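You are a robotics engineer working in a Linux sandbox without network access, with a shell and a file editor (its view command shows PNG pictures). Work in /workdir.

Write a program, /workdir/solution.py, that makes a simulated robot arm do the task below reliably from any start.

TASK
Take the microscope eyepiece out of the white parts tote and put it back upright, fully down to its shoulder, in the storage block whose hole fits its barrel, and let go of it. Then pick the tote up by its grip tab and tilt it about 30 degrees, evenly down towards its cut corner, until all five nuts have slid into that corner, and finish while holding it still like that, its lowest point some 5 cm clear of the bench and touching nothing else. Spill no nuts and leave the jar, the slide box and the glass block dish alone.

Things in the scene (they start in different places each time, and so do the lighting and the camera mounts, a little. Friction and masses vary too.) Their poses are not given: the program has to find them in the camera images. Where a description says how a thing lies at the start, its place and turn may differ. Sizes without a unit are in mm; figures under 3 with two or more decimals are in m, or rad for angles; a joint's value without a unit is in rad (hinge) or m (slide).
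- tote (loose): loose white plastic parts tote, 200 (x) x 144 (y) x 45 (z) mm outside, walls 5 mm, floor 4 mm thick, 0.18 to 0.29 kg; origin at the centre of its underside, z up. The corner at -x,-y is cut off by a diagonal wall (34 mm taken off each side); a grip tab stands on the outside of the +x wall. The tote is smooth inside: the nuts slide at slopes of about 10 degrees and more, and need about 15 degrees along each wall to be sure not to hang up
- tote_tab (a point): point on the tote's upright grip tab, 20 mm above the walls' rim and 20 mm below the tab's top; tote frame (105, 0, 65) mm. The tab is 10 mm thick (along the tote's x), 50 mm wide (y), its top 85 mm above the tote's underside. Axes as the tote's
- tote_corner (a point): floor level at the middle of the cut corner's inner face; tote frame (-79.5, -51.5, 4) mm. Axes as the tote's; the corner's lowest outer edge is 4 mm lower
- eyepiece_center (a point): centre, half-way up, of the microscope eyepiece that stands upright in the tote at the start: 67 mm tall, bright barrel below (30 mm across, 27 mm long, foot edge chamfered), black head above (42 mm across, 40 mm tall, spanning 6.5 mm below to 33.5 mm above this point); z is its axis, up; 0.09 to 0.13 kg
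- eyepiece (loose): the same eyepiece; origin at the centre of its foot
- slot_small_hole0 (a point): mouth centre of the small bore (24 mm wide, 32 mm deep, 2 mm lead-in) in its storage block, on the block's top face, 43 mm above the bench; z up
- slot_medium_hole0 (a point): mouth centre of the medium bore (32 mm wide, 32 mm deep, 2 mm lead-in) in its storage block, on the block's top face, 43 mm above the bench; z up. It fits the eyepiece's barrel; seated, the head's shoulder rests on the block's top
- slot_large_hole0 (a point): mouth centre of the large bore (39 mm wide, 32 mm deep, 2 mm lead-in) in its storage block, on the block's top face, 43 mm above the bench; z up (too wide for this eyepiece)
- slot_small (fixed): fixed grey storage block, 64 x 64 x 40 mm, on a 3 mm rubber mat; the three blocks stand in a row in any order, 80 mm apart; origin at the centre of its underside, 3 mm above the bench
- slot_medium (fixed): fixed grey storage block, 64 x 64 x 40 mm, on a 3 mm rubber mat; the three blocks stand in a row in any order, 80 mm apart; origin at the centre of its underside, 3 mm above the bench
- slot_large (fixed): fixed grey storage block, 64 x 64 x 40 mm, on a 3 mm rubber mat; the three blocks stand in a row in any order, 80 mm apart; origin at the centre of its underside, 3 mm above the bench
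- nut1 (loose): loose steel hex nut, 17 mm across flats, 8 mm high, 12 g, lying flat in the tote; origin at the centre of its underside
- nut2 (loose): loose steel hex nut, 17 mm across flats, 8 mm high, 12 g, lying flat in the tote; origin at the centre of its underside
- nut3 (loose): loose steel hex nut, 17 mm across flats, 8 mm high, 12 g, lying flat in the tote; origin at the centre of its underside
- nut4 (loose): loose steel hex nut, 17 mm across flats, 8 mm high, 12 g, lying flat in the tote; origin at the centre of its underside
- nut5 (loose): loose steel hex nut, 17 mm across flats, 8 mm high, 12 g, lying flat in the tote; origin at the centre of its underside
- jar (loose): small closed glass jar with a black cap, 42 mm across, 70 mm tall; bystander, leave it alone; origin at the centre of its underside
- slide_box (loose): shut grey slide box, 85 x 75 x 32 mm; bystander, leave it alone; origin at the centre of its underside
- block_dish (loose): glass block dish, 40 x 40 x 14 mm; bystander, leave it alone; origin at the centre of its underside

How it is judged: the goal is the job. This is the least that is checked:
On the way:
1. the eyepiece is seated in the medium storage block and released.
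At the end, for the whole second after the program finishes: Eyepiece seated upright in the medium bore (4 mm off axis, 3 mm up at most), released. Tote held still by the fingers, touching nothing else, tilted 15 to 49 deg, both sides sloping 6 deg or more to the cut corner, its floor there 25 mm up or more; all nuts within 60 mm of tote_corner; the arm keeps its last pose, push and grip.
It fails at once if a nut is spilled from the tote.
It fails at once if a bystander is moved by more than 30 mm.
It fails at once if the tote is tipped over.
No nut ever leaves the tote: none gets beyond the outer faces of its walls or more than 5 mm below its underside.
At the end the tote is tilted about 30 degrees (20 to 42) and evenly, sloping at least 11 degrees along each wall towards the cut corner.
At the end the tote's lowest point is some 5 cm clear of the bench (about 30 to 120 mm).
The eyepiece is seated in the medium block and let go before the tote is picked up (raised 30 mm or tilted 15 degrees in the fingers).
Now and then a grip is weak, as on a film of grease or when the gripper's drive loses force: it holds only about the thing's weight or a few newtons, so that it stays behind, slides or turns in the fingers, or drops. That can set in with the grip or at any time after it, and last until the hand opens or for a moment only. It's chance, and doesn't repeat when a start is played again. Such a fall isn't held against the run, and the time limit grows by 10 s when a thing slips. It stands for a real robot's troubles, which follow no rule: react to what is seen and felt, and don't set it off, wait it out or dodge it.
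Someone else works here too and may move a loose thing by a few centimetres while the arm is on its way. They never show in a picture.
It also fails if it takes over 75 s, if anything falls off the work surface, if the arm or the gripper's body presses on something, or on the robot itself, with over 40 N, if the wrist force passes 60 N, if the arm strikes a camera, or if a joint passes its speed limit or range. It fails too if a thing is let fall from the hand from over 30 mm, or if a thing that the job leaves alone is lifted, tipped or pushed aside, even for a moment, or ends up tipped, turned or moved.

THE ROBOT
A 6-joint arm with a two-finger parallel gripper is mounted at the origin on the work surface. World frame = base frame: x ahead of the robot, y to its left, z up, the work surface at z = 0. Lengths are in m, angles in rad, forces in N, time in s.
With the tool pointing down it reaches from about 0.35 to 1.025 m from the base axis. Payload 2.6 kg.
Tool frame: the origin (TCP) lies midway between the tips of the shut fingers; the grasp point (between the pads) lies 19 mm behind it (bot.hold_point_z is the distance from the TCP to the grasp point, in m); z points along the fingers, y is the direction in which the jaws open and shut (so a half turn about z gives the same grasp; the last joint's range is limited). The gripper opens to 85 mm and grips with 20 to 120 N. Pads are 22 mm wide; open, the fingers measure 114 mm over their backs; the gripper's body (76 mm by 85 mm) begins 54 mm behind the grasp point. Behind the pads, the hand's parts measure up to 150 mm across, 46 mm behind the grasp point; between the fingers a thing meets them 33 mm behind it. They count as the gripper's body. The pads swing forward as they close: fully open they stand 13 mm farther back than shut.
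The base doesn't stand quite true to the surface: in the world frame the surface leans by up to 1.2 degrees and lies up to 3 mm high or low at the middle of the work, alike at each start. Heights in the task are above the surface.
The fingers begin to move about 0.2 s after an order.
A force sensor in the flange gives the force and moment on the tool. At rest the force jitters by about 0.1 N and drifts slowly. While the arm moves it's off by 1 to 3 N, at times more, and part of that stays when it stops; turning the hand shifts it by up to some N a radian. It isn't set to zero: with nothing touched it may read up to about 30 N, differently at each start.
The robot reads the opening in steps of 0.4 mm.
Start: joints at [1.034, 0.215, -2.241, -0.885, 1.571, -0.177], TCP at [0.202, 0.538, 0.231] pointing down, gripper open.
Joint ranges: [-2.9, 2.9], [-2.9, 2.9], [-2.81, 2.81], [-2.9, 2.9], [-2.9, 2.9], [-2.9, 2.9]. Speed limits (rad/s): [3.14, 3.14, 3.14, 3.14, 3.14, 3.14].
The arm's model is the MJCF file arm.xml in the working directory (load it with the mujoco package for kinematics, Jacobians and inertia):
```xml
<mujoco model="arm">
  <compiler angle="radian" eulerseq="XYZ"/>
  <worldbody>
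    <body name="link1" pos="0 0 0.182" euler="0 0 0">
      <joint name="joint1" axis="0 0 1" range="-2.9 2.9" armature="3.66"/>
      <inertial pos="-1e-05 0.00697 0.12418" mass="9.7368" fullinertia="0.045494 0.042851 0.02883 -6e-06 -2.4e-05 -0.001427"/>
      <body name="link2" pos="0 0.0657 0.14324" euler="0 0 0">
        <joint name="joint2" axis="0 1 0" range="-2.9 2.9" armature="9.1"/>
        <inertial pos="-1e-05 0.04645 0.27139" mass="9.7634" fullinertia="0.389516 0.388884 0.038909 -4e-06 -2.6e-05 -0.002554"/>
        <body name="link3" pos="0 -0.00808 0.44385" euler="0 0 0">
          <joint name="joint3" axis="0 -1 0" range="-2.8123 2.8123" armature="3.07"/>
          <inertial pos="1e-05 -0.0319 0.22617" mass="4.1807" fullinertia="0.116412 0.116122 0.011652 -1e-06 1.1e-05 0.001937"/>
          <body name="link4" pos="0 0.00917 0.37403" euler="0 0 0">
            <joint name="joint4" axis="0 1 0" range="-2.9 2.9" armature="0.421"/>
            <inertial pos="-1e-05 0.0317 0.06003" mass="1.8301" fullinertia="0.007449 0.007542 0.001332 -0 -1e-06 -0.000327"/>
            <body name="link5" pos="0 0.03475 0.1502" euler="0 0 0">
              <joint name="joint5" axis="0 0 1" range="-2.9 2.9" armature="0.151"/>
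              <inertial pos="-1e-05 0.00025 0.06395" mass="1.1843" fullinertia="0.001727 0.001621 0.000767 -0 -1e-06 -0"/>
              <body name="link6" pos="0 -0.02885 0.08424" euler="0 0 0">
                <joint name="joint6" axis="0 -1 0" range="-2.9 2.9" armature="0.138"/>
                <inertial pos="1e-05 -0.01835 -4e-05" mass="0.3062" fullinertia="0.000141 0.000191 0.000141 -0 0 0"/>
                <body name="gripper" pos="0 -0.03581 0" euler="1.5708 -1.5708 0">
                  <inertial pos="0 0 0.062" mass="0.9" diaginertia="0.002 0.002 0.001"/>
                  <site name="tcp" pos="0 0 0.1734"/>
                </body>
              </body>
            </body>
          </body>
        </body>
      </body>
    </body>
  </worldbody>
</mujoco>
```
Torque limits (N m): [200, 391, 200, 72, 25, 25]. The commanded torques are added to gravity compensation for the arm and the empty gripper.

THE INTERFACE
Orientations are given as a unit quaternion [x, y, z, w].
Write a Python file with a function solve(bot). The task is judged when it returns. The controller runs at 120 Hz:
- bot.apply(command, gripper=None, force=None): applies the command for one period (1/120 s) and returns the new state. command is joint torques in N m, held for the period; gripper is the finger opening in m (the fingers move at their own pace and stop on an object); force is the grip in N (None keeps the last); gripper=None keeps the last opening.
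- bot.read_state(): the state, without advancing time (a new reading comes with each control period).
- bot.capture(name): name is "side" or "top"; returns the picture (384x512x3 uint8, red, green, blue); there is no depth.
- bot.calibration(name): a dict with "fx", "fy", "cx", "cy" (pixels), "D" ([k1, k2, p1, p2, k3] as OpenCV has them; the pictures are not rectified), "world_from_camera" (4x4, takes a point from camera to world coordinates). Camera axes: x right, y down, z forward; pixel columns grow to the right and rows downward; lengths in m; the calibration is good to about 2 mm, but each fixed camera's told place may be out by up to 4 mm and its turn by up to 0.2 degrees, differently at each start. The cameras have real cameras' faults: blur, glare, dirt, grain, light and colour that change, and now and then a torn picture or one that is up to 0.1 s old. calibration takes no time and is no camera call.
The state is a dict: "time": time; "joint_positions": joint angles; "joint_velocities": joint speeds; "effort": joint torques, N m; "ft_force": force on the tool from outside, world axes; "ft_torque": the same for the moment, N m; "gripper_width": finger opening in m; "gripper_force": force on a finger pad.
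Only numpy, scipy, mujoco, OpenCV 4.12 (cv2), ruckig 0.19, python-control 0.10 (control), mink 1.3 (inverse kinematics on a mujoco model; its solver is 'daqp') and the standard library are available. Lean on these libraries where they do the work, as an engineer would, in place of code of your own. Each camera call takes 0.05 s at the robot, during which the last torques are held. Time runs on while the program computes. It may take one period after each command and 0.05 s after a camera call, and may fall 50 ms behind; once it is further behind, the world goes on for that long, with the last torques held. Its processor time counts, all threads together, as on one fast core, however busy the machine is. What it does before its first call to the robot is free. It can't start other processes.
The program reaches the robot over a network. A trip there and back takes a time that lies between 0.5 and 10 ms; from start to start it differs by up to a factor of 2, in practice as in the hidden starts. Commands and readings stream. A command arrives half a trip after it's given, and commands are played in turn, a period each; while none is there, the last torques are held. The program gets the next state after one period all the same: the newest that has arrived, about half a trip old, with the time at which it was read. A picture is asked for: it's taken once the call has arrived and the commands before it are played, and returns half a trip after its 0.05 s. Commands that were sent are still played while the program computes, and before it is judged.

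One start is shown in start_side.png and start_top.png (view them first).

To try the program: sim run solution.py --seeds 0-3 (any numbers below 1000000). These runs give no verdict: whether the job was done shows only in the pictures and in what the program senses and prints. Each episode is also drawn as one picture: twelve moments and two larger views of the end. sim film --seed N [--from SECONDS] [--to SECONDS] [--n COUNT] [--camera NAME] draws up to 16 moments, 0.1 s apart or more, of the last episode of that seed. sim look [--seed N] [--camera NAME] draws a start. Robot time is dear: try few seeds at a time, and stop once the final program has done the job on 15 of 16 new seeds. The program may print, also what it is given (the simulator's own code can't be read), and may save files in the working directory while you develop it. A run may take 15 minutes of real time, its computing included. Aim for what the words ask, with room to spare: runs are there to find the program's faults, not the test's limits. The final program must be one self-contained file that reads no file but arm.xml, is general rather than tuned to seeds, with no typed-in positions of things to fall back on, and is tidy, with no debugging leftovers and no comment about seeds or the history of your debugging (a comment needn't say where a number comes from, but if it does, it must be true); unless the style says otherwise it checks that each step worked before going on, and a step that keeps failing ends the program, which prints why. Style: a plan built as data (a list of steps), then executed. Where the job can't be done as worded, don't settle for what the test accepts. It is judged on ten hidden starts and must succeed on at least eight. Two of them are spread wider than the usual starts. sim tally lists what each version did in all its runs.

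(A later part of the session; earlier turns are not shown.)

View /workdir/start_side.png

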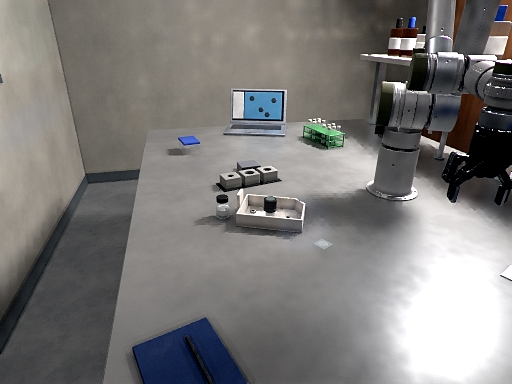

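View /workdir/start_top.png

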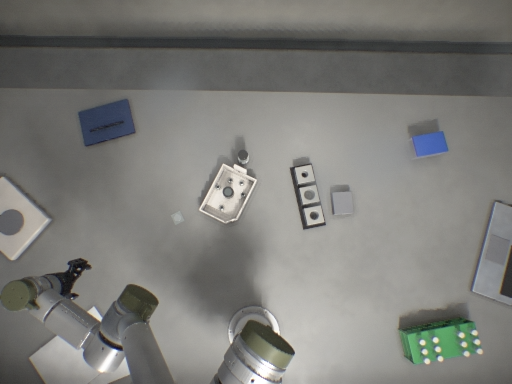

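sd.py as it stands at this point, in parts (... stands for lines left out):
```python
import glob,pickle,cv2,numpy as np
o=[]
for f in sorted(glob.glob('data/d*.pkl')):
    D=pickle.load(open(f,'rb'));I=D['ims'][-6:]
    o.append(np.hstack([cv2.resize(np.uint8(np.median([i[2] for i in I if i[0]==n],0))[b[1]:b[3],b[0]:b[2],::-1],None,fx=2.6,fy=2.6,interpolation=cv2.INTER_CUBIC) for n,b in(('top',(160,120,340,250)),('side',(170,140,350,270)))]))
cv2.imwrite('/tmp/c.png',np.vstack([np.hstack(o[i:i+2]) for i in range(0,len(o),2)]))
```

```bash
cd /workdir; cat > solution_src.py <<'E'
"""Put the eyepiece away in the medium block, then tilt the tote's nuts into its cut corner.

Things are found by fitting edge models to the two cameras' pictures and contacts are made under
force feedback. The job itself is the list PLAN at the end of the file. Units are m, rad, N and s.
"""
from collections import deque
from itertools import product
from typing import Callable, NamedTuple

import cv2
import mink
import mujoco
import numpy as np
from ruckig import InputParameter, Ruckig, Synchronization, Trajectory
from scipy.spatial.transform import Rotation

DT = 1 / 120
X, Y, UP = np.eye(3)
# The bench in the base frame, z = a + b x + c y, measured by touching it with the fingertips.
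BENCH = np.array([0.0093, -0.0173, 0.0020])

TOTE_OUTLINE = np.array([(100, -72), (100, 72), (-100, 72), (-100, -38), (-66, -72)]) / 1e3
TOTE_INSIDE = np.array([(95, -67), (95, 67), (-95, 67), (-95, -36), (-64, -67)]) / 1e3
TOTE_CORNER = np.array([-0.0795, -0.0515])
TOTE_FLOOR, TOTE_RIM = 0.004, 0.045
TAB_X, TAB_TOP, TAB_THICKNESS = 0.105, 0.085, 0.010
BLOCK_TOP, BLOCK_PITCH = 0.043, 0.080
BORE_RADII = (0.012, 0.016, 0.0195)
BARREL_RADIUS, BARREL_LENGTH, HEAD_RADIUS, EYEPIECE_LENGTH = 0.015, 0.027, 0.021, 0.067
HEAD_MIDDLE = (BARREL_LENGTH + EYEPIECE_LENGTH) / 2


class StepFailed(Exception):
    """A step's check did not pass; the message says why."""


def require(condition, reason):
    if not condition:
        raise StepFailed(reason)


# ---------------------------------------------------------------- geometry

def unit(vectors):
    return vectors / np.linalg.norm(vectors, axis=-1, keepdims=True)


def frame(position=(0, 0, 0), rotvec=(0, 0, 0)):
    pose = np.eye(4)
    pose[:3, :3] = Rotation.from_rotvec(rotvec).as_matrix()
    pose[:3, 3] = position
    return pose


def place(pose, points):
    return np.asarray(points) @ pose[:3, :3].T + pose[:3, 3]


def shifted(pose, offset):
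    return frame(offset) @ pose


def bench_z(x, y):
    return BENCH[0] + BENCH[1] * x + BENCH[2] * y


def on_bench(x, y, yaw=0.0, height=0.0):
    """Pose of something that stands square to the bench."""
    return frame((x, y, bench_z(x, y)), (BENCH[2], -BENCH[1], 0)) @ frame(height * UP, yaw * UP)


def hand_at(point, jaws, lean=0.0, beyond=0.0):
    """Tool pose that comes down on the point and reaches `beyond` it. The jaws work along `jaws`,
    and the fingers lean about that direction by `lean`, pointing towards up x jaws."""
    down = -on_bench(0, 0)[:3, 2]
    across = unit(np.cross(jaws, down))
    pose = frame(point)
    pose[:3, :3] = np.c_[across, np.cross(down, across), down]
    return pose @ frame(rotvec=lean * Y) @ frame(beyond * UP)


def rectangle(x, y, half_x, half_y):
    return np.array([(1, -1), (1, 1), (-1, 1), (-1, -1)]) * (half_x, half_y) + (x, y)


def circle(x, y, radius, count=24):
    angle = np.linspace(0, 2 * np.pi, count, endpoint=False)
    return np.c_[np.cos(angle), np.sin(angle)] * radius + (x, y)


def at_height(points, z):
    return np.c_[points, np.full(len(points), z)]


def depth_inside(polygon, points):
    """How far inside a convex, anticlockwise polygon the points lie in plan; negative outside."""
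    inward = unit(np.roll(polygon, -1, 0) - polygon)[:, ::-1] * (-1, 1)
    return ((points[..., None, :2] - polygon) * inward).sum(-1).min(-1)


TAB_OUTLINE = rectangle(TAB_X, 0, TAB_THICKNESS / 2, 0.025)
ROW_OUTLINE = rectangle(0, 0, BLOCK_PITCH + 0.032, 0.032)


# ---------------------------------------------------------------- edge models and cameras

def prism_edges(polygon, low, high, top_sign, side_sign=0, outline_only=False):
    """Samples on a convex prism's edges, one row each: point, tangent, the two faces' normals,
    the outward direction, the expected contrast (+1 brighter inside, -1 darker, 0 either) and
    whether the edge shows only as an outline. With low = None there is just the top face."""
    rows = []

    def add(a, b, face1, face2, outward, sign, outline):
        count = max(1, round(np.linalg.norm(b - a) / 0.006))
        for share in (np.arange(count) + 0.5) / count:
            rows.append(np.r_[a + share * (b - a), unit(b - a), face1, face2, outward, sign, outline])

    corners = at_height(polygon, 0.0)
    normals = unit(np.cross(np.roll(corners, -1, 0) - corners, UP))
    for a, b, normal, previous in zip(corners, np.roll(corners, -1, 0), normals, np.roll(normals, 1, 0)):
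        if low is None:
            add(a + high * UP, b + high * UP, UP, UP, normal, top_sign, False)
            continue
        add(a + high * UP, b + high * UP, UP, normal, normal + outline_only * UP, top_sign, outline_only)
        add(a + low * UP, b + low * UP, -UP, normal, normal - UP, side_sign, True)
        add(a + low * UP, a + high * UP, previous, normal, previous + normal, side_sign, True)
    return np.array(rows)


def moved_edges(model, pose):
    directions = model[:, 3:15].reshape(-1, 3) @ pose[:3, :3].T
    return np.c_[place(pose, model[:, :3]), directions.reshape(-1, 12), model[:, 15:]]


TOTE_EDGES = np.vstack([prism_edges(TOTE_OUTLINE, 0.0, TOTE_RIM, +1),
                        prism_edges(TOTE_INSIDE, None, TOTE_RIM, -1),
                        prism_edges(TAB_OUTLINE, TOTE_RIM, TAB_TOP, +1)])
BLOCK_EDGES = np.vstack([prism_edges(rectangle(k * BLOCK_PITCH, 0, 0.032, 0.032), None, BLOCK_TOP, +1)
                         for k in (-1, 0, 1)])
HEAD_EDGES = prism_edges(circle(0, 0, 0.020), BARREL_LENGTH, EYEPIECE_LENGTH, -1, -1, outline_only=True)
BARREL_EDGES = prism_edges(circle(0, 0, BARREL_RADIUS), 0.0, BARREL_LENGTH, 0, outline_only=True)
LYING_EDGES = np.vstack([HEAD_EDGES, BARREL_EDGES[BARREL_EDGES[:, 2] < BARREL_LENGTH - 0.004]])
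EDGE_CONTRAST = 0.06


class Camera:
    """A calibrated camera, its latest picture, and what hides parts of the scene from it."""

    def __init__(self, calibration):
        c = calibration
        self.matrix = np.array([[c["fx"], 0, c["cx"]], [0, c["fy"], c["cy"]], [0, 0, 1]])
        self.distortion = np.array(c["D"], float)
        self.pose = np.array(c["world_from_camera"], float)
        self.image = self.spheres = self.tote = None

    def load(self, pictures, spheres):
        """Keeps the pictures' median (less grain, no tears) as brightness over its surroundings'."""
        grey = np.median([picture.astype(np.float32).mean(2) for picture in pictures], axis=0)
        self.image = cv2.GaussianBlur(grey, (0, 0), 0.6) / (cv2.blur(grey, (41, 41)) + 20)
        self.spheres, self.tote = spheres, None

    def project(self, points):
        local = (points.reshape(-1, 3) - self.pose[:3, 3]) @ self.pose[:3, :3]
        pixels = cv2.projectPoints(local, np.zeros(3), np.zeros(3), self.matrix, self.distortion)[0]
        return pixels.reshape(*points.shape[:-1], 2)

    def sample(self, pixels, image=None):
        return cv2.remap(self.image if image is None else image, pixels.astype(np.float32), None,
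                         cv2.INTER_CUBIC, borderMode=cv2.BORDER_REPLICATE)

    def sees(self, points):
        """Which points are hidden neither by the arm's spheres nor, if self.tote is set, by the tote."""
        rays = unit(self.pose[:3, 3] - points)
        centres = self.spheres[None, :, :3] - points[:, None]
        along = np.einsum("nkj,nj->nk", centres, rays).clip(0)
        clear = ((centres ** 2).sum(2) - along ** 2 > self.spheres[:, 3] ** 2).all(1)
        if self.tote is not None:
            path = place(np.linalg.inv(self.tote), points[:, None] + np.arange(0, 0.16, 0.005)[:, None] * rays[:, None])
            wall = (np.abs(depth_inside(TOTE_OUTLINE, path) - 0.0025) < 0.003) & (path[..., 2] < TOTE_RIM + 0.002)
            tab = (depth_inside(TAB_OUTLINE, path) > -0.003) & (path[..., 2] < TAB_TOP + 0.003)
            clear &= ~(wall | tab).any(1)
        return clear

    def edges(self, model, pose):
        """The model's samples that show: indices, pixels, outward normals in the picture, contrast signs."""
        points, tangent, face1, face2, outward = np.split(moved_edges(model, pose)[:, :15], 5, axis=1)
        rays = unit(self.pose[:3, 3] - points)
        front1, front2 = (face1 * rays).sum(1) > 0, (face2 * rays).sum(1) > 0
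        end_on = np.abs((rays * tangent).sum(1)) > 0.94
        shown = np.flatnonzero(np.where(model[:, 16], front1 != front2, front1 | front2) & ~end_on)
        shown = shown[self.sees(points[shown])]
        if not len(shown):
            return None
        pixels, ahead, outside = self.project(points[shown] + 1e-3 * np.array([0 * tangent, tangent, outward])[:, shown])
        normals = unit(ahead - pixels)[:, ::-1] * (1, -1)
        normals *= np.sign((normals * (outside - pixels)).sum(1))[:, None]
        return shown, pixels, normals, model[shown, 15]

    def contrast(self, pixels, normals, signs, offsets):
        """Edge strength, in the expected sense, at these pixel offsets along each normal."""
        probes = pixels[:, None] + np.asarray(offsets)[:, None] * normals[:, None]
        drop = self.sample(probes - 0.6 * normals[:, None]) - self.sample(probes + 0.6 * normals[:, None])
        return np.where(signs[:, None] == 0, np.abs(drop), signs[:, None] * drop)

    def votes(self, model, pose, offsets=(0.0,)):
        """Per sample: from 1 (edge plainly there) to -1 (opposite contrast); NaN where it is out of sight."""
        votes = np.full(len(model), np.nan)
        if seen := self.edges(model, pose):
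            shown, pixels, normals, signs = seen
            strength = self.contrast(pixels, normals, signs, offsets).max(1) / EDGE_CONTRAST
            votes[shown] = np.where(signs == 0, np.tanh(strength / 2) ** 2, np.tanh(strength))
        return votes


def freedoms(*axes):
    """Unit twists in a thing's own frame: 0 to 2 slide along x, y, z; 3 to 5 turn about them."""
    return np.eye(6)[list(axes)]


def fit(cameras, model, pose, twists, reaches=(4, 3, 2, 1.5, 1.5)):
    """Pulls the model's edges onto the pictures' edges, looking `reaches` pixels to either side in turn."""
    for reach in reaches:
        offsets = np.arange(-reach, reach + 0.01, 0.25)
        rows, misses = [np.diag(np.abs(twists) @ [100, 100, 100, 10, 10, 10])], [np.zeros(len(twists))]
        for camera in cameras:
            if seen := camera.edges(model, pose):
                shown, pixels, normals, signs = seen
                strength = camera.contrast(pixels, normals, signs, offsets)
                best = (strength * np.exp(-0.5 * (offsets / reach) ** 2)).argmax(1)
                trust = np.tanh(strength[np.arange(len(best)), best].clip(0) / (2 * EDGE_CONTRAST))
                weight = np.sqrt(trust * np.where(signs == 0, 0.3, 1)) / (1 + (2 * offsets[best] / reach) ** 2)
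                points = model[shown, :3]
                nudged = points + 1e-4 * (twists[:, None, :3] + np.cross(twists[:, None, 3:], points))
                rows.append(((camera.project(place(pose, nudged)) - pixels) * normals).sum(2).T / 1e-4 * weight[:, None])
                misses.append(offsets[best] * weight)
        twist = np.linalg.lstsq(np.vstack(rows), np.concatenate(misses), rcond=None)[0] @ twists
        pose = pose @ frame(twist[:3], twist[3:])
    return pose


def support(cameras, model, pose):
    """How well the pictures show the model at this pose: about 1 for all edges, 0 for none."""
    return np.nanmean(np.concatenate([np.zeros(3), *(camera.votes(model, pose) for camera in cameras)]))


def best_fit(cameras, model, guesses, twists):
    poses = [fit(cameras, model, guess, twists) for guess in guesses]
    return max(((support(cameras, model, pose), pose) for pose in poses), key=lambda pair: pair[0])


class Sighting:
    """A thing's pose with the edges that showed, so that a later look can tell whether it has moved."""

    def __init__(self, cameras, model, pose):
        self.cameras, self.model, self.pose = cameras, model, pose
        self.seen = self.plain_edges()

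    def plain_edges(self):
        votes = np.array([camera.votes(self.model, self.pose, (-0.4, 0, 0.4)) for camera in self.cameras])
        return np.where(self.model[:, 15] == 0, np.nan, (2 * votes - 1).clip(0))

    def still_there(self):
        """Whether most of the edges seen before, and not hidden now, are in place, along x as along y."""
        now = self.plain_edges()
        before = np.where(np.isnan(now), 0, np.nan_to_num(self.seen))
        facing = moved_edges(self.model, self.pose)[:, 12:14] ** 2
        share = ((before * np.nan_to_num(now)).sum(0) @ facing + 1) / (before.sum(0) @ facing + 1)
        print('  share', share.round(2))  # DBG
        return share.min() > 0.55


# ---------------------------------------------------------------- finding things

CELL = 0.004
GRID_X, GRID_Y = np.meshgrid(np.arange(0.22, 1.0, CELL), np.arange(-0.55, 0.62, CELL))
GRID = np.dstack([GRID_X, GRID_Y, bench_z(GRID_X, GRID_Y)])


def band_pass(image, fine=0.7, coarse=2.5):
    return cv2.GaussianBlur(image, (0, 0), fine) - cv2.GaussianBlur(image, (0, 0), coarse)


def plan_view(camera, height):
    """The picture redrawn on the grid at this height above the bench, as local contrast."""
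    return np.tanh(band_pass(camera.sample(camera.project(GRID + height * UP))) / 0.06)


def search(view, shapes, yaws):
    """The two best places (x, y, yaw) in a plan view for a drawing made of (polygon, shade) pairs."""
    half = int(max(np.linalg.norm(polygon, axis=1).max() for polygon, _ in shapes) / CELL) + 4
    found = []
    for yaw in yaws:
        drawing = np.full((2 * half + 1, 2 * half + 1), 128, np.uint8)
        for polygon, shade in shapes:
            cells = polygon @ frame(rotvec=yaw * UP)[:2, :2].T / CELL + half
            cv2.fillPoly(drawing, [np.int32(cells * 16)], 128 + 127 * shade, cv2.LINE_AA, 4)
        match = cv2.matchTemplate(view, band_pass(drawing.astype(np.float32)), cv2.TM_CCORR)
        _, peak, _, (column, row) = cv2.minMaxLoc(match)
        found.append((peak, *GRID[row + half, column + half, :2], yaw))
    return [entry[1:] for entry in sorted(found, reverse=True)[:2]]


def locate_tote(top, view):
    drawing = [(TOTE_OUTLINE, 1.0), (TOTE_INSIDE * 0.96, 0.4), (TAB_OUTLINE, 1.0)]
    guesses = [on_bench(x, y, yaw + flip)
               for x, y, yaw in search(view, drawing, np.radians(range(0, 360, 5))) for flip in (0, np.pi)]
    score, tote = best_fit([top], TOTE_EDGES, guesses, freedoms(0, 1, 5))
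    print('  tote', round(score, 2), tote[:2, 3].round(4), round(np.degrees(np.arctan2(tote[1, 0], tote[0, 0]))))  # DBG
    require(score > 0.22, "the tote is not to be seen")
    return tote


def bore_radii(top, blocks):
    """Each bore's radius: where the picture brightens fastest on the way out from its centre."""
    radii = np.arange(0.007, 0.027, 0.00025)
    rings = np.array([at_height(circle(0, 0, radius, 32), BLOCK_TOP) for radius in radii])
    found = []
    for k in (-1, 0, 1):
        rise = np.gradient(top.sample(top.project(place(blocks, rings + k * BLOCK_PITCH * X))).mean(1))
        rise = (rise - 0.5 * rise.max()).clip(0)
        found.append(rise @ radii / max(rise.sum(), 1e-9))
    return np.array(found)


def locate_blocks(top, view):
    """The row's pose, its edge model with the bores in their order, and the medium bore's mouth in it."""
    drawing = [(rectangle(0, 0, 0.122, 0.042), -1.0)]
    for x in (-BLOCK_PITCH, 0, BLOCK_PITCH):
        drawing += [(rectangle(x, 0, 0.030, 0.030), 0.6), (circle(x, 0, 0.014), -0.5)]
    guesses = [on_bench(*found) for found in search(view, drawing, np.radians(range(-90, 90, 5)))]
    score, blocks = best_fit([top], BLOCK_EDGES, guesses, freedoms(0, 1, 5))
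    require(score > 0.6, "the storage blocks are not to be seen")
    for _ in range(2):
        centres = (np.argsort(bore_radii(top, blocks)) - 1) * BLOCK_PITCH
        bores = np.vstack([prism_edges(circle(x, 0, radius + 0.0005), None, BLOCK_TOP, -1)
                           for x, radius in zip(centres, BORE_RADII)])
        model = np.vstack([BLOCK_EDGES, bores])
        blocks = fit([top], bores, blocks, freedoms(0, 1, 5), (2, 1.5, 1.5))
        blocks = fit([top], model, blocks, freedoms(0, 1, 5), (1, 1))
    require(np.diff(np.sort(bore_radii(top, blocks))).min() > 0.0015, "the bores' sizes cannot be told apart")
    return blocks, model, np.array([centres[1], 0, BLOCK_TOP])


def align_cameras(top, side, scene):
    """Shifts the side camera until it agrees with the top one on the scene's edges, then moves
    both by half of their disagreement across the side view. Returns that common shift."""
    right, down = side.pose[:3, 0], side.pose[:3, 1]
    guesses = [frame(0.005 * (i * right + j * down)) for i, j in ((0, 0), *product((1, -1), (1, -1)))]
    error = best_fit([side], scene, guesses, np.c_[[right, down], np.zeros((2, 3))])[1][:3, 3]
    common = 0.5 * (error @ right) * right * (1, 1, 0)
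    top.pose[:3, 3] += common
    side.pose[:3, 3] += common - error
    return common


def dark_spots(cameras, points):
    """How much the pictures look like the eyepiece's black head at a grid of points."""
    return sum(camera.sample(camera.project(points), -band_pass(camera.image, 2.5, 8)) for camera in cameras)


def peaks(score, points, count):
    score = score.copy()
    for _ in range(count):
        best = points.reshape(-1, 3)[score.argmax()]
        score[np.linalg.norm(points - best, axis=-1) < 0.03] = -np.inf
        yield best[:2]


def locate_standing(cameras, tote):
    """The eyepiece upright on the tote's floor: support and pose."""
    x, y = np.meshgrid(np.arange(-0.08, 0.081, CELL), np.arange(-0.052, 0.053, CELL))
    points = place(tote, np.dstack([x, y, np.full_like(x, TOTE_FLOOR + HEAD_MIDDLE)]))
    guesses = [on_bench(x, y, 0, TOTE_FLOOR) for x, y in peaks(dark_spots(cameras, points), points, 2)]
    return best_fit(cameras, HEAD_EDGES, guesses, freedoms(0, 1))


def locate_fallen(cameras, earlier_top, tote, blocks):
    """The eyepiece standing or lying anywhere: support and pose. Outside the tote it is sought only
    where the top picture has darkened since `earlier_top`, which rules out the jar's black cap."""
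    top = cameras[0]
    points = GRID[::2, ::2] + 0.035 * UP
    pixels = top.project(points)
    in_tote = depth_inside(TOTE_INSIDE, place(np.linalg.inv(tote), points)) > 0.005
    darkness = top.sample(pixels, -band_pass(top.image, 2.5, 8))
    darkening = top.sample(pixels, cv2.GaussianBlur(earlier_top - top.image, (0, 0), 2.5))
    score = np.where(in_tote, darkness, np.minimum(darkness, darkening))
    found = []
    for x, y in peaks(score, points, 2):
        spot = on_bench(x, y)[:3, 3]
        floors = [TOTE_FLOOR if depth_inside(TOTE_OUTLINE, place(np.linalg.inv(tote), spot)) > 0 else 0.0]
        if depth_inside(ROW_OUTLINE, place(np.linalg.inv(blocks), spot)) > -0.008:
            floors = [BLOCK_TOP, BLOCK_TOP - BARREL_LENGTH]

        def sighted_at(height):
            return (spot + 0.035 * UP + (top.pose[:3, 3] - spot) * (height - 0.035) / top.pose[2, 3])[:2]

        standing = [on_bench(*sighted_at(floor + HEAD_MIDDLE), 0, floor) for floor in floors]
        lying = [on_bench(*sighted_at(floors[0] + HEAD_RADIUS), yaw, floors[0] + HEAD_RADIUS)
                 @ frame(-HEAD_MIDDLE * X, np.pi / 2 * Y) for yaw in np.radians(range(0, 360, 30))]
        found += [best_fit(cameras, HEAD_EDGES, standing, freedoms(0, 1)),
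                  best_fit(cameras, LYING_EDGES, lying, freedoms(1, 2, 3))]
    print('  fallen', [(round(s, 2), p[:3, 3].round(3), p[:3, 2].round(2)) for s, p in found])  # DBG
    return max(found, key=lambda pair: pair[0])


def locate_held_tote(cameras, expected):
    """The tote's pose in the fingers: as expected, unless it fits clearly better slid or turned in them."""
    hinge = frame((TAB_X, 0, 0.065))
    model = moved_edges(TOTE_EDGES, np.linalg.inv(hinge))
    score, pose = best_fit(cameras, model, [expected @ hinge], freedoms(0, 1, 2, 3, 4, 5))
    slips = [expected @ hinge @ frame((0, y, -z), turn * X)
             for y, z, turn in product((-0.012, 0, 0.012), np.arange(0, 0.036, 0.005), np.radians(range(-24, 25, 4)))]
    slips = sorted(slips, key=lambda slip: -support(cameras, model[::4], slip))[:4]
    slip_score, slip = best_fit(cameras, model, slips, freedoms(0, 1, 2, 3, 4, 5))
    print('  held', round(score, 2), round(slip_score, 2))  # DBG
    return (slip if slip_score > score + 0.06 else pose) @ np.linalg.inv(hinge)


def stray_nut_seen(cameras, tote):
    """Whether either camera shows a nut-sized dark spot on the tote's floor away from the cut corner."""
    spots = np.array(list(product(np.arange(-0.086, 0.087, CELL), np.arange(-0.058, 0.059, CELL))))
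    spots = spots[np.linalg.norm(spots - TOTE_CORNER, axis=1) > 0.058]
    pattern = np.vstack([circle(0, 0, 0.005, 8), circle(0, 0, 0.016, 8)])
    points = place(tote, at_height((spots[:, None] + pattern).reshape(-1, 2), TOTE_FLOOR + 0.004)).reshape(-1, 16, 3)
    darkest = 0.0
    for camera in cameras:
        camera.tote = tote
        shown = camera.sees(points[:, :8:2].reshape(-1, 3)).reshape(-1, 4).all(1)
        camera.tote = None
        shown &= camera.sees(points[:, 8::2].reshape(-1, 3)).reshape(-1, 4).all(1)
        if shown.any() and unit(camera.pose[:3, 3] - tote[:3, 3]) @ tote[:3, 2] > 0.3:
            shades = camera.sample(camera.project(points[shown]))
            darkest = max(darkest, (1 - shades[:, :8].mean(1) / shades[:, 8:].min(1)).max())
    print('  nut darkness', round(darkest, 2))  # DBG
    return darkest > 0.15


# ---------------------------------------------------------------- the arm

# Joint friction, identified from slow and fast moves (joint 5 is taken to be like joint 6).
COULOMB = np.array([8.3, 22.5, 9.1, 3.9, 1.06, 1.06])
VISCOUS = np.array([4.6, 16.4, 4.7, 1.2, 0.42, 0.42])
BANDWIDTH = 24.0
JOINT_LIMITS = np.array([2.9, 2.9, 2.81, 2.9, 2.9, 2.9]) - 0.04
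# Joints 2 to 5 with the tool down: wrist stretched outwards, or folded back for places near the base.
STRETCHED, FOLDED = (0.4, -2.3, -1.13, np.pi / 2), (0.7, -1.6, 2.41, -np.pi / 2)
HALF_TURN = frame(rotvec=np.pi * UP)


def never():
    return False


def profile(distance, speed, acceleration):
    """Jerk-limited travel from rest to rest along a straight line, one point per control period."""
    count = len(distance)
    request, path = InputParameter(count), Trajectory(count)
    request.target_position = list(distance)
    request.max_velocity, request.max_acceleration = [speed] * count, [acceleration] * count
    request.max_jerk, request.synchronization = [6 * acceleration] * count, Synchronization.Phase
    Ruckig(count).calculate(request, path)
    for t in np.arange(DT, path.duration + DT, DT):
        yield np.array(path.at_time(min(t, path.duration))[0])


class Arm:
    """Computed-torque control with friction feed-forward, following a joint or tool reference."""

    def __init__(self, bot):
        self.model = mujoco.MjModel.from_xml_path("arm.xml")
        self.data = mujoco.MjData(self.model)
        self.kinematics = mink.Configuration(self.model)
        self.task = mink.FrameTask("tcp", "site", position_cost=1.0, orientation_cost=0.3)
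        self.bot, self.state = bot, bot.read_state()
        self.joints = self.home = np.array(self.state["joint_positions"])
        self.goal = self.forward(self.joints)
        self.velocity, self.integral, self.load_torque, self.wrench_zero = np.zeros((4, 6))
        self.opening = self.grip = None
        self.load = 0.0, np.zeros(3)
        self.wrenches = deque(maxlen=12)

    def forward(self, joints):
        self.data.qpos[:] = joints
        mujoco.mj_kinematics(self.model, self.data)
        pose = frame(self.data.site_xpos[0])
        pose[:3, :3] = self.data.site_xmat[0].reshape(3, 3)
        return pose

    def inverse(self, pose, joints, iterations):
        self.kinematics.update(joints)
        self.task.set_target(mink.SE3.from_matrix(pose))
        for _ in range(iterations):
            step = mink.solve_ik(self.kinematics, [self.task], 1.0, "daqp", damping=1e-8, limits=[])
            self.kinematics.integrate_inplace(step / max(1.0, np.abs(step).max() / 0.3), 1.0)
            if np.abs(step).max() < 1e-4:
                break
        return self.kinematics.q.copy()

    def route(self, poses, posture):
        """Joint angles for the tool poses in turn, with the hand as given or turned by half a turn,
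        whichever keeps the last joint more central; None if neither stays within range."""
        routes = []
        for turn in (np.eye(4), HALF_TURN):
            joints, route = np.r_[np.arctan2(poses[0][1, 3], poses[0][0, 3]), posture, 0.0], []
            for pose in poses:
                joints[5] += Rotation.from_matrix((self.forward(joints).T @ pose @ turn)[:3, :3]).as_rotvec()[2]
                joints = self.inverse(pose @ turn, joints, 30)
                joints[5] = (joints[5] + np.pi) % (2 * np.pi) - np.pi
                if np.abs(self.forward(joints) - pose @ turn).max() > 1e-3 or (np.abs(joints) > JOINT_LIMITS).any():
                    break
                route.append(joints.copy())
            else:
                routes.append(np.array(route))
        return min(routes, key=lambda route: np.abs(route[:, 5]).max(), default=None)

    @property
    def pose(self):
        return self.forward(self.state["joint_positions"])

    @property
    def width(self):
        return self.state["gripper_width"]

    def force(self, samples=3):
        """Force on the tool since the last tare, averaged over the newest samples."""
        return (np.mean(list(self.wrenches)[-samples:], axis=0) - self.wrench_zero)[:3]

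    def tare(self):
        self.wait(0.15)
        self.wrench_zero = np.mean(self.wrenches, axis=0)

    def spheres(self):
        """Spheres (centre, radius) that cover the arm, for leaving out what it hides."""
        tool, half = self.pose, self.width / 2
        joints, sideways = self.data.xpos[2:8], self.data.xaxis[3]
        links = [*zip(joints, joints[1:], (0.11, 0.085, 0.065, 0.05, 0.05)),
                 (joints[2] - 0.075 * sideways, joints[2] + 0.05 * sideways, 0.06)]
        hand = [(0, side * y, z, radius) for side in (-1, 1)
                for y, z, radius in ((half + 0.006, -0.010, 0.016), (half + 0.008, -0.030, 0.018),
                                     (0.035, -0.065, 0.035), (0.010, -0.100, 0.048), (0, -0.150, 0.048))]
        return np.array([np.r_[centre, radius] for a, b, radius in links for centre in np.linspace(a, b, 7)]
                        + [np.r_[place(tool, sphere[:3]), sphere[3]] for sphere in hand])

    def send(self, torque):
        self.state = self.bot.apply(torque, self.opening, self.grip)
        self.wrenches.append(np.r_[self.state["ft_force"], self.state["ft_torque"]])

    def track_joints(self, joints):
        velocity = (joints - self.joints) / DT
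        acceleration = ((velocity - self.velocity) / DT).clip(-8, 8)
        error = self.joints - self.state["joint_positions"]
        lag = velocity - self.state["joint_velocities"]
        weight, centre = self.load
        centre = place(self.pose, centre)
        inertia, jacobian = np.zeros((6, 6)), np.zeros((3, 6))
        mujoco.mj_forward(self.model, self.data)
        mujoco.mj_fullM(self.model, self.data, inertia)
        mujoco.mj_jac(self.model, self.data, jacobian, None, centre, self.model.nbody - 1)
        self.load_torque = weight * jacobian[2]
        self.integral = (self.integral + 3 * BANDWIDTH ** 2 * DT * inertia @ error).clip(-0.4 * COULOMB, 0.4 * COULOMB)
        friction = 0.85 * COULOMB * np.tanh((velocity + 6 * error) / 0.005) + VISCOUS * velocity
        self.joints, self.velocity = joints, velocity
        self.send(inertia @ (acceleration + BANDWIDTH ** 2 * error + 1.5 * BANDWIDTH * lag)
                  + friction + self.integral + self.load_torque)

    def track(self, pose):
        self.goal = pose
        self.track_joints(self.inverse(pose, self.joints, 2).clip(-JOINT_LIMITS - 0.02, JOINT_LIMITS + 0.02))

    def wait(self, seconds, until=never):
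        for _ in range(round(seconds / DT)):
            self.track_joints(self.joints)
            if until():
                return True
        return False

    def rest(self):
        """Comes to a stand and leaves a torque under which the joints' friction holds the arm still."""
        self.wait(0.12)
        self.wait(0.6, lambda: np.abs(self.state["joint_velocities"]).max() < 0.004)
        self.send(self.load_torque)

    def swing(self, joints, speed=1.3, acceleration=3.0):
        start = self.joints
        for offset in profile(joints - start, speed, acceleration):
            self.track_joints(start + offset)
        self.goal = self.forward(joints)

    def move(self, pose, speed=0.25, acceleration=0.8, until=never, pivot=(0, 0, 0)):
        """Moves the pivot (tool frame) in a straight line. Brakes and returns True once `until` holds."""
        start, end = self.goal @ frame(pivot), pose @ frame(pivot)
        travel = end[:3, 3] - start[:3, 3]
        turn = Rotation.from_matrix(start[:3, :3].T @ end[:3, :3]).as_rotvec()
        length = max(np.linalg.norm(travel), 0.25 * np.linalg.norm(turn), 1e-6)

        def go(distance):
            share = min(distance / length, 1.0)
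            self.track(frame(share * travel) @ start @ frame(rotvec=share * turn) @ frame(np.negative(pivot)))

        done = 0.0
        for (distance,) in profile([length], speed, acceleration):
            go(distance)
            stride, done = distance - done, distance
            if until():
                while (stride := stride - 2.0 * DT ** 2) > 0:
                    done += stride
                    go(done)
                return True
        return False

    def move_by(self, offset, *args, **kwargs):
        return self.move(shifted(self.goal, offset), *args, **kwargs)

    def rise_to(self, height, **kwargs):
        x, y, z = self.goal[:3, 3]
        return self.move_by(max(bench_z(x, y) + height - z, 0) * UP, **kwargs)

    def descend(self, pose, speed, limit=5.0):
        """Moves to the pose unless something below is touched first; returns True if it was."""
        return self.move(pose, speed, until=lambda: self.force()[2] > limit)

    def close(self, force):
        self.opening, self.grip = 0.0, force
        self.wait(0.25)
        self.wait(1.2, lambda: self.state["gripper_force"] > 0.8 * force or self.width < 0.002)
        self.wait(0.1)

    def open(self, width):
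        self.opening = width
        self.wait(1.2, lambda: abs(self.width - width) < 0.002)
        self.load = 0.0, np.zeros(3)

    def holds(self, size):
        return abs(self.width - size) < 0.004

    def holds_firmly(self, size):
        return self.holds(size) and self.state["gripper_force"] > 0.75 * self.grip


# ---------------------------------------------------------------- steps: looking

TRAVEL_HEIGHT = 0.145


class Job:
    """The robot and what is known about the scene."""

    def __init__(self, bot):
        self.bot, self.arm = bot, Arm(bot)
        self.top, self.side = self.cameras = [Camera(bot.calibration(name)) for name in ("top", "side")]
        self.first_top_image = self.blocks = self.bore = None
        self.tote = self.tote_in_hand = None
        self.eyepiece = self.pick = None
        self.eyepiece_handled = False
        self.grasp = None
        self.tab_opening = 0.023

    def look(self):
        self.arm.rest()
        pictures = [[self.bot.capture(name) for name in ("top", "side")] for _ in range(3)]
        for camera, series in zip(self.cameras, zip(*pictures)):
            camera.load(series, self.arm.spheres())

    def mind_tote(self):
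        """Tells the cameras that the tote, standing where it was seen, hides what is behind it."""
        for camera in self.cameras:
            camera.tote = self.tote.pose

    def shift_cameras(self, error):
        self.bore, self.blocks = self.bore + error, shifted(self.blocks, error)
        for camera in self.cameras:
            camera.pose[:3, 3] += error


def survey(job):
    """From the arm's starting pose, where it hides nothing, finds the tote and, once, the blocks."""
    arm = job.arm
    if np.abs(arm.joints - arm.home).max() > 0.01:
        arm.rise_to(TRAVEL_HEIGHT)
        arm.swing(arm.home)
    job.look()
    view = plan_view(job.top, TOTE_RIM)
    tote = locate_tote(job.top, view)
    if job.blocks is None:
        blocks, model, mouth = locate_blocks(job.top, view)
        shift = align_cameras(job.top, job.side, np.vstack([moved_edges(TOTE_EDGES, tote), moved_edges(model, blocks)]))
        tote, job.blocks = shifted(tote, shift), shifted(blocks, shift)
        job.bore, job.first_top_image = place(job.blocks, mouth), job.top.image
    job.tote = Sighting(job.cameras, TOTE_EDGES, tote)
    job.mind_tote()


def find_eyepiece(job):
    if job.eyepiece_handled:
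        score, pose = locate_fallen(job.cameras, job.first_top_image, job.tote.pose, job.blocks)
    else:
        score, pose = locate_standing(job.cameras, job.tote.pose)
    print('  eyepiece', round(score, 2), pose[:3, 3].round(4))  # DBG
    require(score > 0.45, "the eyepiece is not to be seen")
    job.eyepiece = Sighting(job.cameras, HEAD_EDGES, pose)


def check_seating(job):
    seated = on_bench(*job.bore[:2], 0, BLOCK_TOP - BARREL_LENGTH)
    guesses = [shifted(seated, raised * UP) for raised in np.linspace(0, BARREL_LENGTH, 4)]
    score, pose = best_fit(job.cameras, HEAD_EDGES, guesses, freedoms(0, 1, 2))
    print('  seated', round(score, 2), (pose - seated)[:3, 3].round(4))  # DBG
    require(score > 0.4 and np.abs(pose - seated).max() < 0.006, "the eyepiece is not seated")


# ---------------------------------------------------------------- steps: the eyepiece

EYEPIECE_GRIP = 60.0
# Places to try the bore at, in mm across and along the jaws. Closing the jaws centres the eyepiece
# along them, so the cameras' error remains in that direction; across them it cancels.
BORE_SEARCH = ((0, 0), (0, 4), (0, -4), (4, 0), (-4, 0), (0, 8), (0, -8), (4, 5), (-4, -5), (4, -5), (-4, 5),
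               (8, 0), (-8, 0))


class Pick(NamedTuple):
    """One way to take the eyepiece: tool poses at the grasp and where its foot meets the bore's mouth,
    or, if it has only to be got clear of the tote's walls, where it is laid down."""
    grasp: np.ndarray
    target: np.ndarray
    size: float = 2 * HEAD_RADIUS
    opening: float = 0.066
    to_bore: bool = True


def picks_standing(job):
    """Jaws along the tote's x come first, because seating then shows the cameras' error across the
    tab. A hand that leans in towards the base gets nearer to it."""
    eyepiece = job.eyepiece.pose
    sideways = np.cross(UP, job.bore)
    for jaws, lean in ((job.tote.pose[:3, 0], 0.0), (sideways, 0.2), (sideways, 0.4)):
        grasp = hand_at(place(eyepiece, 0.045 * UP), jaws, lean, 0.010)
        yield Pick(grasp, shifted(grasp, job.bore - eyepiece[:3, 3]))


def fingers_fit(job, grasp, opening):
    """Whether the open fingers come down on this grasp clear of the tote's walls and the blocks."""
    points = place(grasp, list(product((-0.011, 0, 0.011), np.outer((-1, 1), opening / 2 + np.arange(0, 0.016, 0.005)).flat,
                                       np.arange(-0.06, 0, 0.005))))
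    in_tote, in_row = place(np.linalg.inv(job.tote.pose), points), place(np.linalg.inv(job.blocks), points)
    wall = (np.abs(depth_inside(TOTE_OUTLINE, in_tote) - 0.0025) < 0.004) & (in_tote[:, 2] < TOTE_RIM + 0.002)
    tab = (depth_inside(TAB_OUTLINE, in_tote) > -0.002) & (in_tote[:, 2] < TAB_TOP)
    block = (depth_inside(ROW_OUTLINE, in_row) > -0.002) & (in_row[:, 2] < BLOCK_TOP)
    return not (wall | tab | block).any()


def picks_lying(job):
    """Taken by the head with the hand leaning 45 degrees over its top, the eyepiece can be stood upright.
    Where that does not fit, it is taken from straight above and laid in the middle of the tote first."""
    eyepiece = job.eyepiece.pose
    jaws = np.cross(UP, eyepiece[:3, 2])
    grasp = hand_at(place(eyepiece, 0.043 * UP), jaws, np.pi / 4, 0.008)
    if fingers_fit(job, grasp, 0.060):
        outwards = np.arctan2(job.bore[1], job.bore[0])
        for turn in np.radians((0, -45, 45, -90, 90)):
            upright = frame(job.bore) @ frame(rotvec=(outwards + np.pi + turn) * UP)
            yield Pick(grasp, upright @ np.linalg.inv(eyepiece) @ grasp, opening=0.060)
    laid = job.tote.pose @ frame((0.04, 0, TOTE_FLOOR + HEAD_RADIUS), np.pi * UP) @ frame(rotvec=np.pi / 2 * Y)
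    for along, size, slack in ((0.036, 2 * HEAD_RADIUS, 0.012), (0.026, 2 * HEAD_RADIUS, 0.010),
                               (0.013, 2 * BARREL_RADIUS, 0.012), (0.006, 2 * BARREL_RADIUS, 0.008)):
        grasp = hand_at(place(eyepiece, along * UP), jaws, 0.0, 0.011)
        if fingers_fit(job, grasp, size + slack):
            yield Pick(grasp, laid @ np.linalg.inv(eyepiece) @ grasp, size, size + slack, to_bore=False)


def aloft(pose):
    x, y, z = pose[:3, 3]
    return shifted(pose, max(bench_z(x, y) + TRAVEL_HEIGHT - z, 0.06) * UP)


def reach_over_eyepiece(job):
    arm = job.arm
    standing = job.eyepiece.pose[2, 2] > 0.7
    for pick in picks_standing(job) if standing else picks_lying(job):
        poses = [shifted(pick.grasp, (0.08 if standing else 0.11) * UP), pick.grasp, aloft(pick.target), pick.target]
        if (route := arm.route(poses, STRETCHED)) is not None:
            break
    else:
        raise StepFailed("the fingers cannot get at the eyepiece")
    job.pick = pick._replace(grasp=arm.forward(route[1]), target=arm.forward(route[3]))
    job.carry_joints = route[2]
    print('  pick', pick[2:], route.round(2).tolist())  # DBG
    arm.opening = pick.opening
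    arm.swing(route[0])
    job.look()
    job.mind_tote()
    require(job.eyepiece.still_there(), "the eyepiece has been moved")


def grip_eyepiece(job):
    arm, pick = job.arm, job.pick
    job.eyepiece_handled = True
    arm.tare()
    if arm.descend(pick.grasp, 0.07):
        require(arm.pose[2, 3] < pick.grasp[2, 3] + 0.005, "the fingers landed on something")
    arm.close(EYEPIECE_GRIP)
    print('  grip', arm.width, arm.state['gripper_force'])  # DBG
    require(arm.holds_firmly(pick.size), "the fingers have no firm hold of the eyepiece")


def lift_eyepiece(job):
    arm = job.arm
    require(not arm.move(aloft(arm.goal), until=lambda: not arm.holds_firmly(job.pick.size)),
            "the grip on the eyepiece gave way")


def carry_eyepiece(job):
    """Goes on even if the grip weakens now, as the end of the way is the nearest place to put it."""
    arm = job.arm
    arm.swing(job.carry_joints, 1.2, 2.0)
    require(arm.holds(job.pick.size), "the eyepiece slipped out of the fingers")


def press(arm, bottom):
    """Pushes down gently, giving way sideways, until something bears the push or `bottom` is reached."""
    velocity, borne = np.zeros(3), 0
    for _ in range(round(4.0 / DT)):
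        force = arm.force(2)
        wish = 0.0012 * (force - force.clip(-1.5, 1.5))
        wish[2] = np.interp(force[2], (2, 5, 8, 16, 30), (-0.022, -0.003, 0, 0, 0.004))
        velocity += np.where(np.abs(wish) < np.abs(velocity), 0.6, 0.15) * (wish.clip(-0.025, 0.025) - velocity)
        arm.track(shifted(arm.goal, velocity * DT))
        borne = borne + 1 if force[2] > 6 and np.linalg.norm(velocity[:2]) < 0.002 else max(borne - 2, 0)
        if borne > 0.25 / DT or arm.goal[2, 3] < bottom or arm.width < BARREL_RADIUS:
            return


def seat_eyepiece(job):
    """Presses the barrel in where the bore was seen, and failing that at places around."""
    arm, mouth = job.arm, job.pick.target
    level, jaws = mouth[2, 3], mouth[:3, 1]
    arm.descend(shifted(mouth, 0.028 * UP), 0.15, 8.0)
    arm.tare()
    arm.descend(shifted(mouth, 0.004 * UP), 0.04, 4.0)
    if not job.pick.to_bore:
        arm.descend(mouth, 0.02, 3.0)
        arm.open(job.pick.opening)
        raise StepFailed("the eyepiece is now clear of the walls, but still to be stood up")
    for across, along in BORE_SEARCH:
        if across or along:
            stuck_at = arm.goal
            arm.move_by(0.003 * UP)
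            arm.tare()
            spot = shifted(mouth, (across * np.cross(jaws, UP) + along * jaws) / 1e3)
            spot[2, 3] = arm.goal[2, 3]
            if arm.move(spot, 0.02, until=lambda: np.linalg.norm(arm.force()[:2]) > 6) and arm.goal[2, 3] < level + 0.03:
                # Held from the side: it is in the bore after all, and has slid in the fingers.
                arm.move(shifted(stuck_at, 0.002 * UP))
                press(arm, level - BARREL_LENGTH - 0.006)
                print('  confined')  # DBG
                break
        press(arm, level - BARREL_LENGTH - 0.006)
        print('  seat', across, along, round(level - arm.pose[2, 3], 4), (np.linalg.inv(mouth) @ arm.pose)[:2, 3].round(4), arm.force().round(1), arm.state['gripper_force'])  # DBG
        require(arm.holds(job.pick.size), "the eyepiece slipped out of the fingers")
        if level - arm.pose[2, 3] > BARREL_LENGTH - 0.004:
            break
    else:
        raise StepFailed("the eyepiece would not go into the bore")
    job.shift_cameras(jaws * (jaws @ (arm.pose - mouth)[:3, 3]))


def release_eyepiece(job):
    job.arm.open(2 * HEAD_RADIUS + 0.012)
    require(job.arm.width > 2 * HEAD_RADIUS + 0.008, "the fingers did not open")


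def put_eyepiece_back(job):
    """Returns whatever is still in the fingers to where it was taken from, and lets go."""
    arm, grasp = job.arm, job.pick.grasp
    if arm.width > BARREL_RADIUS and arm.opening == 0:
        if np.linalg.norm((arm.goal - grasp)[:2, 3]) > 0.01:
            arm.move(aloft(arm.goal))
            arm.swing(job.pick_joints, 1.2, 2.0)
        arm.descend(shifted(grasp, min(0.025, (arm.goal - grasp)[2, 3]) * UP), 0.15, 8.0)
        arm.descend(grasp, 0.04)
    elif arm.opening == 0:
        arm.rise_to(TRAVEL_HEIGHT)
    arm.open(job.pick.opening)


# ---------------------------------------------------------------- steps: the tote

TAB_GRIP = 100.0
TAB_GRIP_HEIGHT = 0.050
TOTE_WEIGHT = 2.9
TILT, CLEARANCE = np.radians(30), 0.053


def lowest_point(tote):
    x, y, z = place(tote, at_height(TOTE_OUTLINE, 0.0)).T
    return (z - bench_z(x, y)).min()


def tilted(tote, heading=np.pi / 4):
    """The tote tilted down towards its cut corner and raised, over the place where it stood."""
    pose = tote @ frame(rotvec=TILT * np.array([np.sin(heading), -np.cos(heading), 0]))
    return shifted(pose, (CLEARANCE - lowest_point(pose)) * UP)


def reach_over_tab(job):
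    arm, tote = job.arm, job.tote.pose
    grasp = hand_at(place(tote, (TAB_X - 0.001, 0, TAB_GRIP_HEIGHT)), tote[:3, 0])
    poses = [shifted(grasp, 0.075 * UP), grasp, shifted(grasp, 0.035 * UP), tilted(tote) @ np.linalg.inv(tote) @ grasp]
    for posture in (STRETCHED, FOLDED):
        if (route := arm.route(poses, posture)) is not None:
            break
    else:
        raise StepFailed("the tab is out of reach")
    print('  tab', route.round(2).tolist())  # DBG
    job.grasp = arm.forward(route[1])
    arm.opening = job.tab_opening
    arm.swing(route[0])
    job.look()
    require(job.tote.still_there(), "the tote has been moved")


def grip_tab(job):
    """The fingers open only a little and pass close to the tab's outer face, to spare whatever stands by."""
    arm = job.arm
    arm.tare()
    if arm.descend(job.grasp, 0.05):
        if arm.pose[2, 3] > job.grasp[2, 3] + 0.008:
            job.tab_opening += 0.008
            raise StepFailed("the fingers landed on the tab")
        arm.move_by(0.004 * UP)
    arm.move_by(0.001 * job.tote.pose[:3, 0])
    arm.tare()
    arm.close(TAB_GRIP)
    job.grasp, job.tote_in_hand = arm.goal, np.linalg.inv(arm.goal) @ job.tote.pose
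    print('  grip', arm.width, arm.state['gripper_force'], arm.force().round(2))  # DBG
    require(arm.holds_firmly(TAB_THICKNESS), "the fingers have no firm hold of the tab")


def move_tote(job, pose, speed):
    arm = job.arm
    require(not arm.move(pose @ np.linalg.inv(job.tote_in_hand), speed, 0.25, pivot=job.tote_in_hand[:3, 3],
                         until=lambda: not arm.holds_firmly(TAB_THICKNESS)), "the grip on the tab gave way")


def hold_tote(job, seconds):
    require(not job.arm.wait(seconds, lambda: not job.arm.holds_firmly(TAB_THICKNESS)), "the grip on the tab gave way")


def see_held_tote(job):
    """Looks at the tote in the fingers, checks that it has not slipped in them and returns its pose."""
    job.look()
    expected = job.arm.pose @ job.tote_in_hand
    tote = locate_held_tote(job.cameras, expected)
    hold_tote(job, 0.05)
    tab = (TAB_X, 0, TAB_TOP)
    slide = np.linalg.norm(place(tote, tab) - place(expected, tab))
    turn = Rotation.from_matrix(expected[:3, :3].T @ tote[:3, :3]).magnitude()
    print('  see slide', round(slide * 1e3, 1), 'turn', round(np.degrees(turn), 1), job.arm.force(12).round(1), job.arm.width, np.degrees(np.arcsin(tote[2, :2])).round(1), round(lowest_point(tote), 3))  # DBG
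    require(slide < 0.014 and turn < np.radians(5), "the tote has slipped in the fingers")
    return tote


def lift_tote(job):
    job.arm.load = TOTE_WEIGHT, job.tote_in_hand[:3, 3]
    move_tote(job, shifted(job.tote.pose, 0.025 * UP), 0.06)
    see_held_tote(job)


def tilt_tote(job):
    move_tote(job, tilted(job.tote.pose), 0.06)
    hold_tote(job, 0.8)


def check_tilt(job):
    job.tilted_tote = tote = see_held_tote(job)
    slopes = np.degrees(np.arcsin(on_bench(0, 0)[:3, 2] @ tote[:3, :2]))
    require((slopes > 15).all() and (slopes < 27).all(), "the tote is not tilted as it should be")
    require(0.035 < lowest_point(tote) < 0.075, "the tote is not at the right height")


def check_nuts(job):
    require(not stray_nut_seen(job.cameras, job.tilted_tote), "a nut has not slid into the corner")


def rock_tote(job):
    """Steepens each wall in turn, to free a nut that has hung up."""
    for heading in np.radians((25, 65, 45)):
        move_tote(job, tilted(job.tote.pose, heading), 0.08)
    hold_tote(job, 0.5)


def put_tote_back(job):
    """Levels the hand, lowers it until the tote stands on the bench again, and lets go."""
    arm = job.arm
    if arm.opening == 0 and arm.width > 0.002:
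        above = shifted(job.grasp, min(0.035, (arm.goal - job.grasp)[2, 3]) * UP)
        for _ in range(5):
            if not arm.move(above, 0.12, 0.5, pivot=job.tote_in_hand[:3, 3], until=lambda: arm.force()[2] > 9):
                break
            arm.move_by(0.008 * UP)
            above = shifted(above, 0.008 * UP)
        arm.descend(job.grasp, 0.04)
    arm.open(job.tab_opening)


# ---------------------------------------------------------------- the plan

def settle(job):
    job.arm.wait(0.3)


class Step(NamedTuple):
    """If the action fails its check, the recovery is run and the plan goes on at the step `resume`."""
    name: str
    action: Callable
    recovery: Callable
    resume: str


PLAN = [
    Step("survey", survey, settle, "survey"),
    Step("find the eyepiece", find_eyepiece, settle, "survey"),
    Step("reach over the eyepiece", reach_over_eyepiece, settle, "survey"),
    Step("grip the eyepiece", grip_eyepiece, put_eyepiece_back, "survey"),
    Step("lift the eyepiece", lift_eyepiece, put_eyepiece_back, "survey"),
    Step("carry the eyepiece", carry_eyepiece, put_eyepiece_back, "survey again"),
    Step("seat the eyepiece", seat_eyepiece, put_eyepiece_back, "survey again"),
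    Step("release the eyepiece", release_eyepiece, settle, "release the eyepiece"),
    Step("survey again", survey, settle, "survey again"),
    Step("check the seating", check_seating, settle, "find the eyepiece"),
    Step("reach over the tab", reach_over_tab, settle, "survey again"),
    Step("grip the tab", grip_tab, put_tote_back, "survey again"),
    Step("lift the tote", lift_tote, put_tote_back, "survey again"),
    Step("tilt the tote", tilt_tote, put_tote_back, "survey again"),
    Step("check the tilt", check_tilt, put_tote_back, "survey again"),
    Step("check the nuts", check_nuts, rock_tote, "check the tilt"),
]
ATTEMPTS = 4


def solve(bot):
    cv2.setNumThreads(1)
    job = Job(bot)
    names = [step.name for step in PLAN]
    failures = dict.fromkeys(names, 0)
    index = 0
    while index < len(PLAN):
        step = PLAN[index]
        try:
            print(f"{job.arm.state['time']:.1f} {step.name}")  # DBG
            step.action(job)
            index += 1
        except StepFailed as failure:
            print(f"{job.arm.state['time']:.1f} s, '{step.name}' failed: {failure}.")
            failures[step.name] += 1
            step.recovery(job)
            if failures[step.name] == ATTEMPTS:
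                print(f"Giving up: '{step.name}' has failed {ATTEMPTS} times.")
                return
            index = names.index(step.resume)
    print("Done: the eyepiece is seated and the tote is held tilted towards its cut corner.")
E
sed -i 's/    job.carry_joints = route\[2\]/    job.pick_joints, job.carry_joints = route[0], route[2]/' solution_src.py; cp dev.py dev_old.py; cp solution_src.py dev.py; rm solution_src.py
cat > t6.py <<'E'
from t4 import *
import time
cv2.setNumThreads(1)
o=[]
for f in sorted(glob.glob('data/d*.pkl')):
    b,j=setup(f);find_eyepiece(j);b.k=b.ks[-1];j.arm.home=j.arm.joints;survey(j);j.eyepiece_handled=True;t=time.process_time()
    try:find_eyepiece(j)
    except StepFailed as e:print(e)
    print(time.process_time()-t,[p[2:] for p in picks_lying(j)]);P=j.eyepiece.pose
    o.append(np.hstack([draw(c,np.uint8(np.median(b.G[b.k][n],0)),[(LYING_EDGES,P)],np.r_[(u:=np.int32(c.project(P[:3,3])))-(26,26),u+(26,26)],6) for n,c in(('top',j.top),('side',j.side))]))
o+=[0*o[0]]*(-len(o)%3);cv2.imwrite('/tmp/c.png',np.vstack([np.hstack(o[i:i+3]) for i in range(0,len(o),3)]))
E
python t6.py
```

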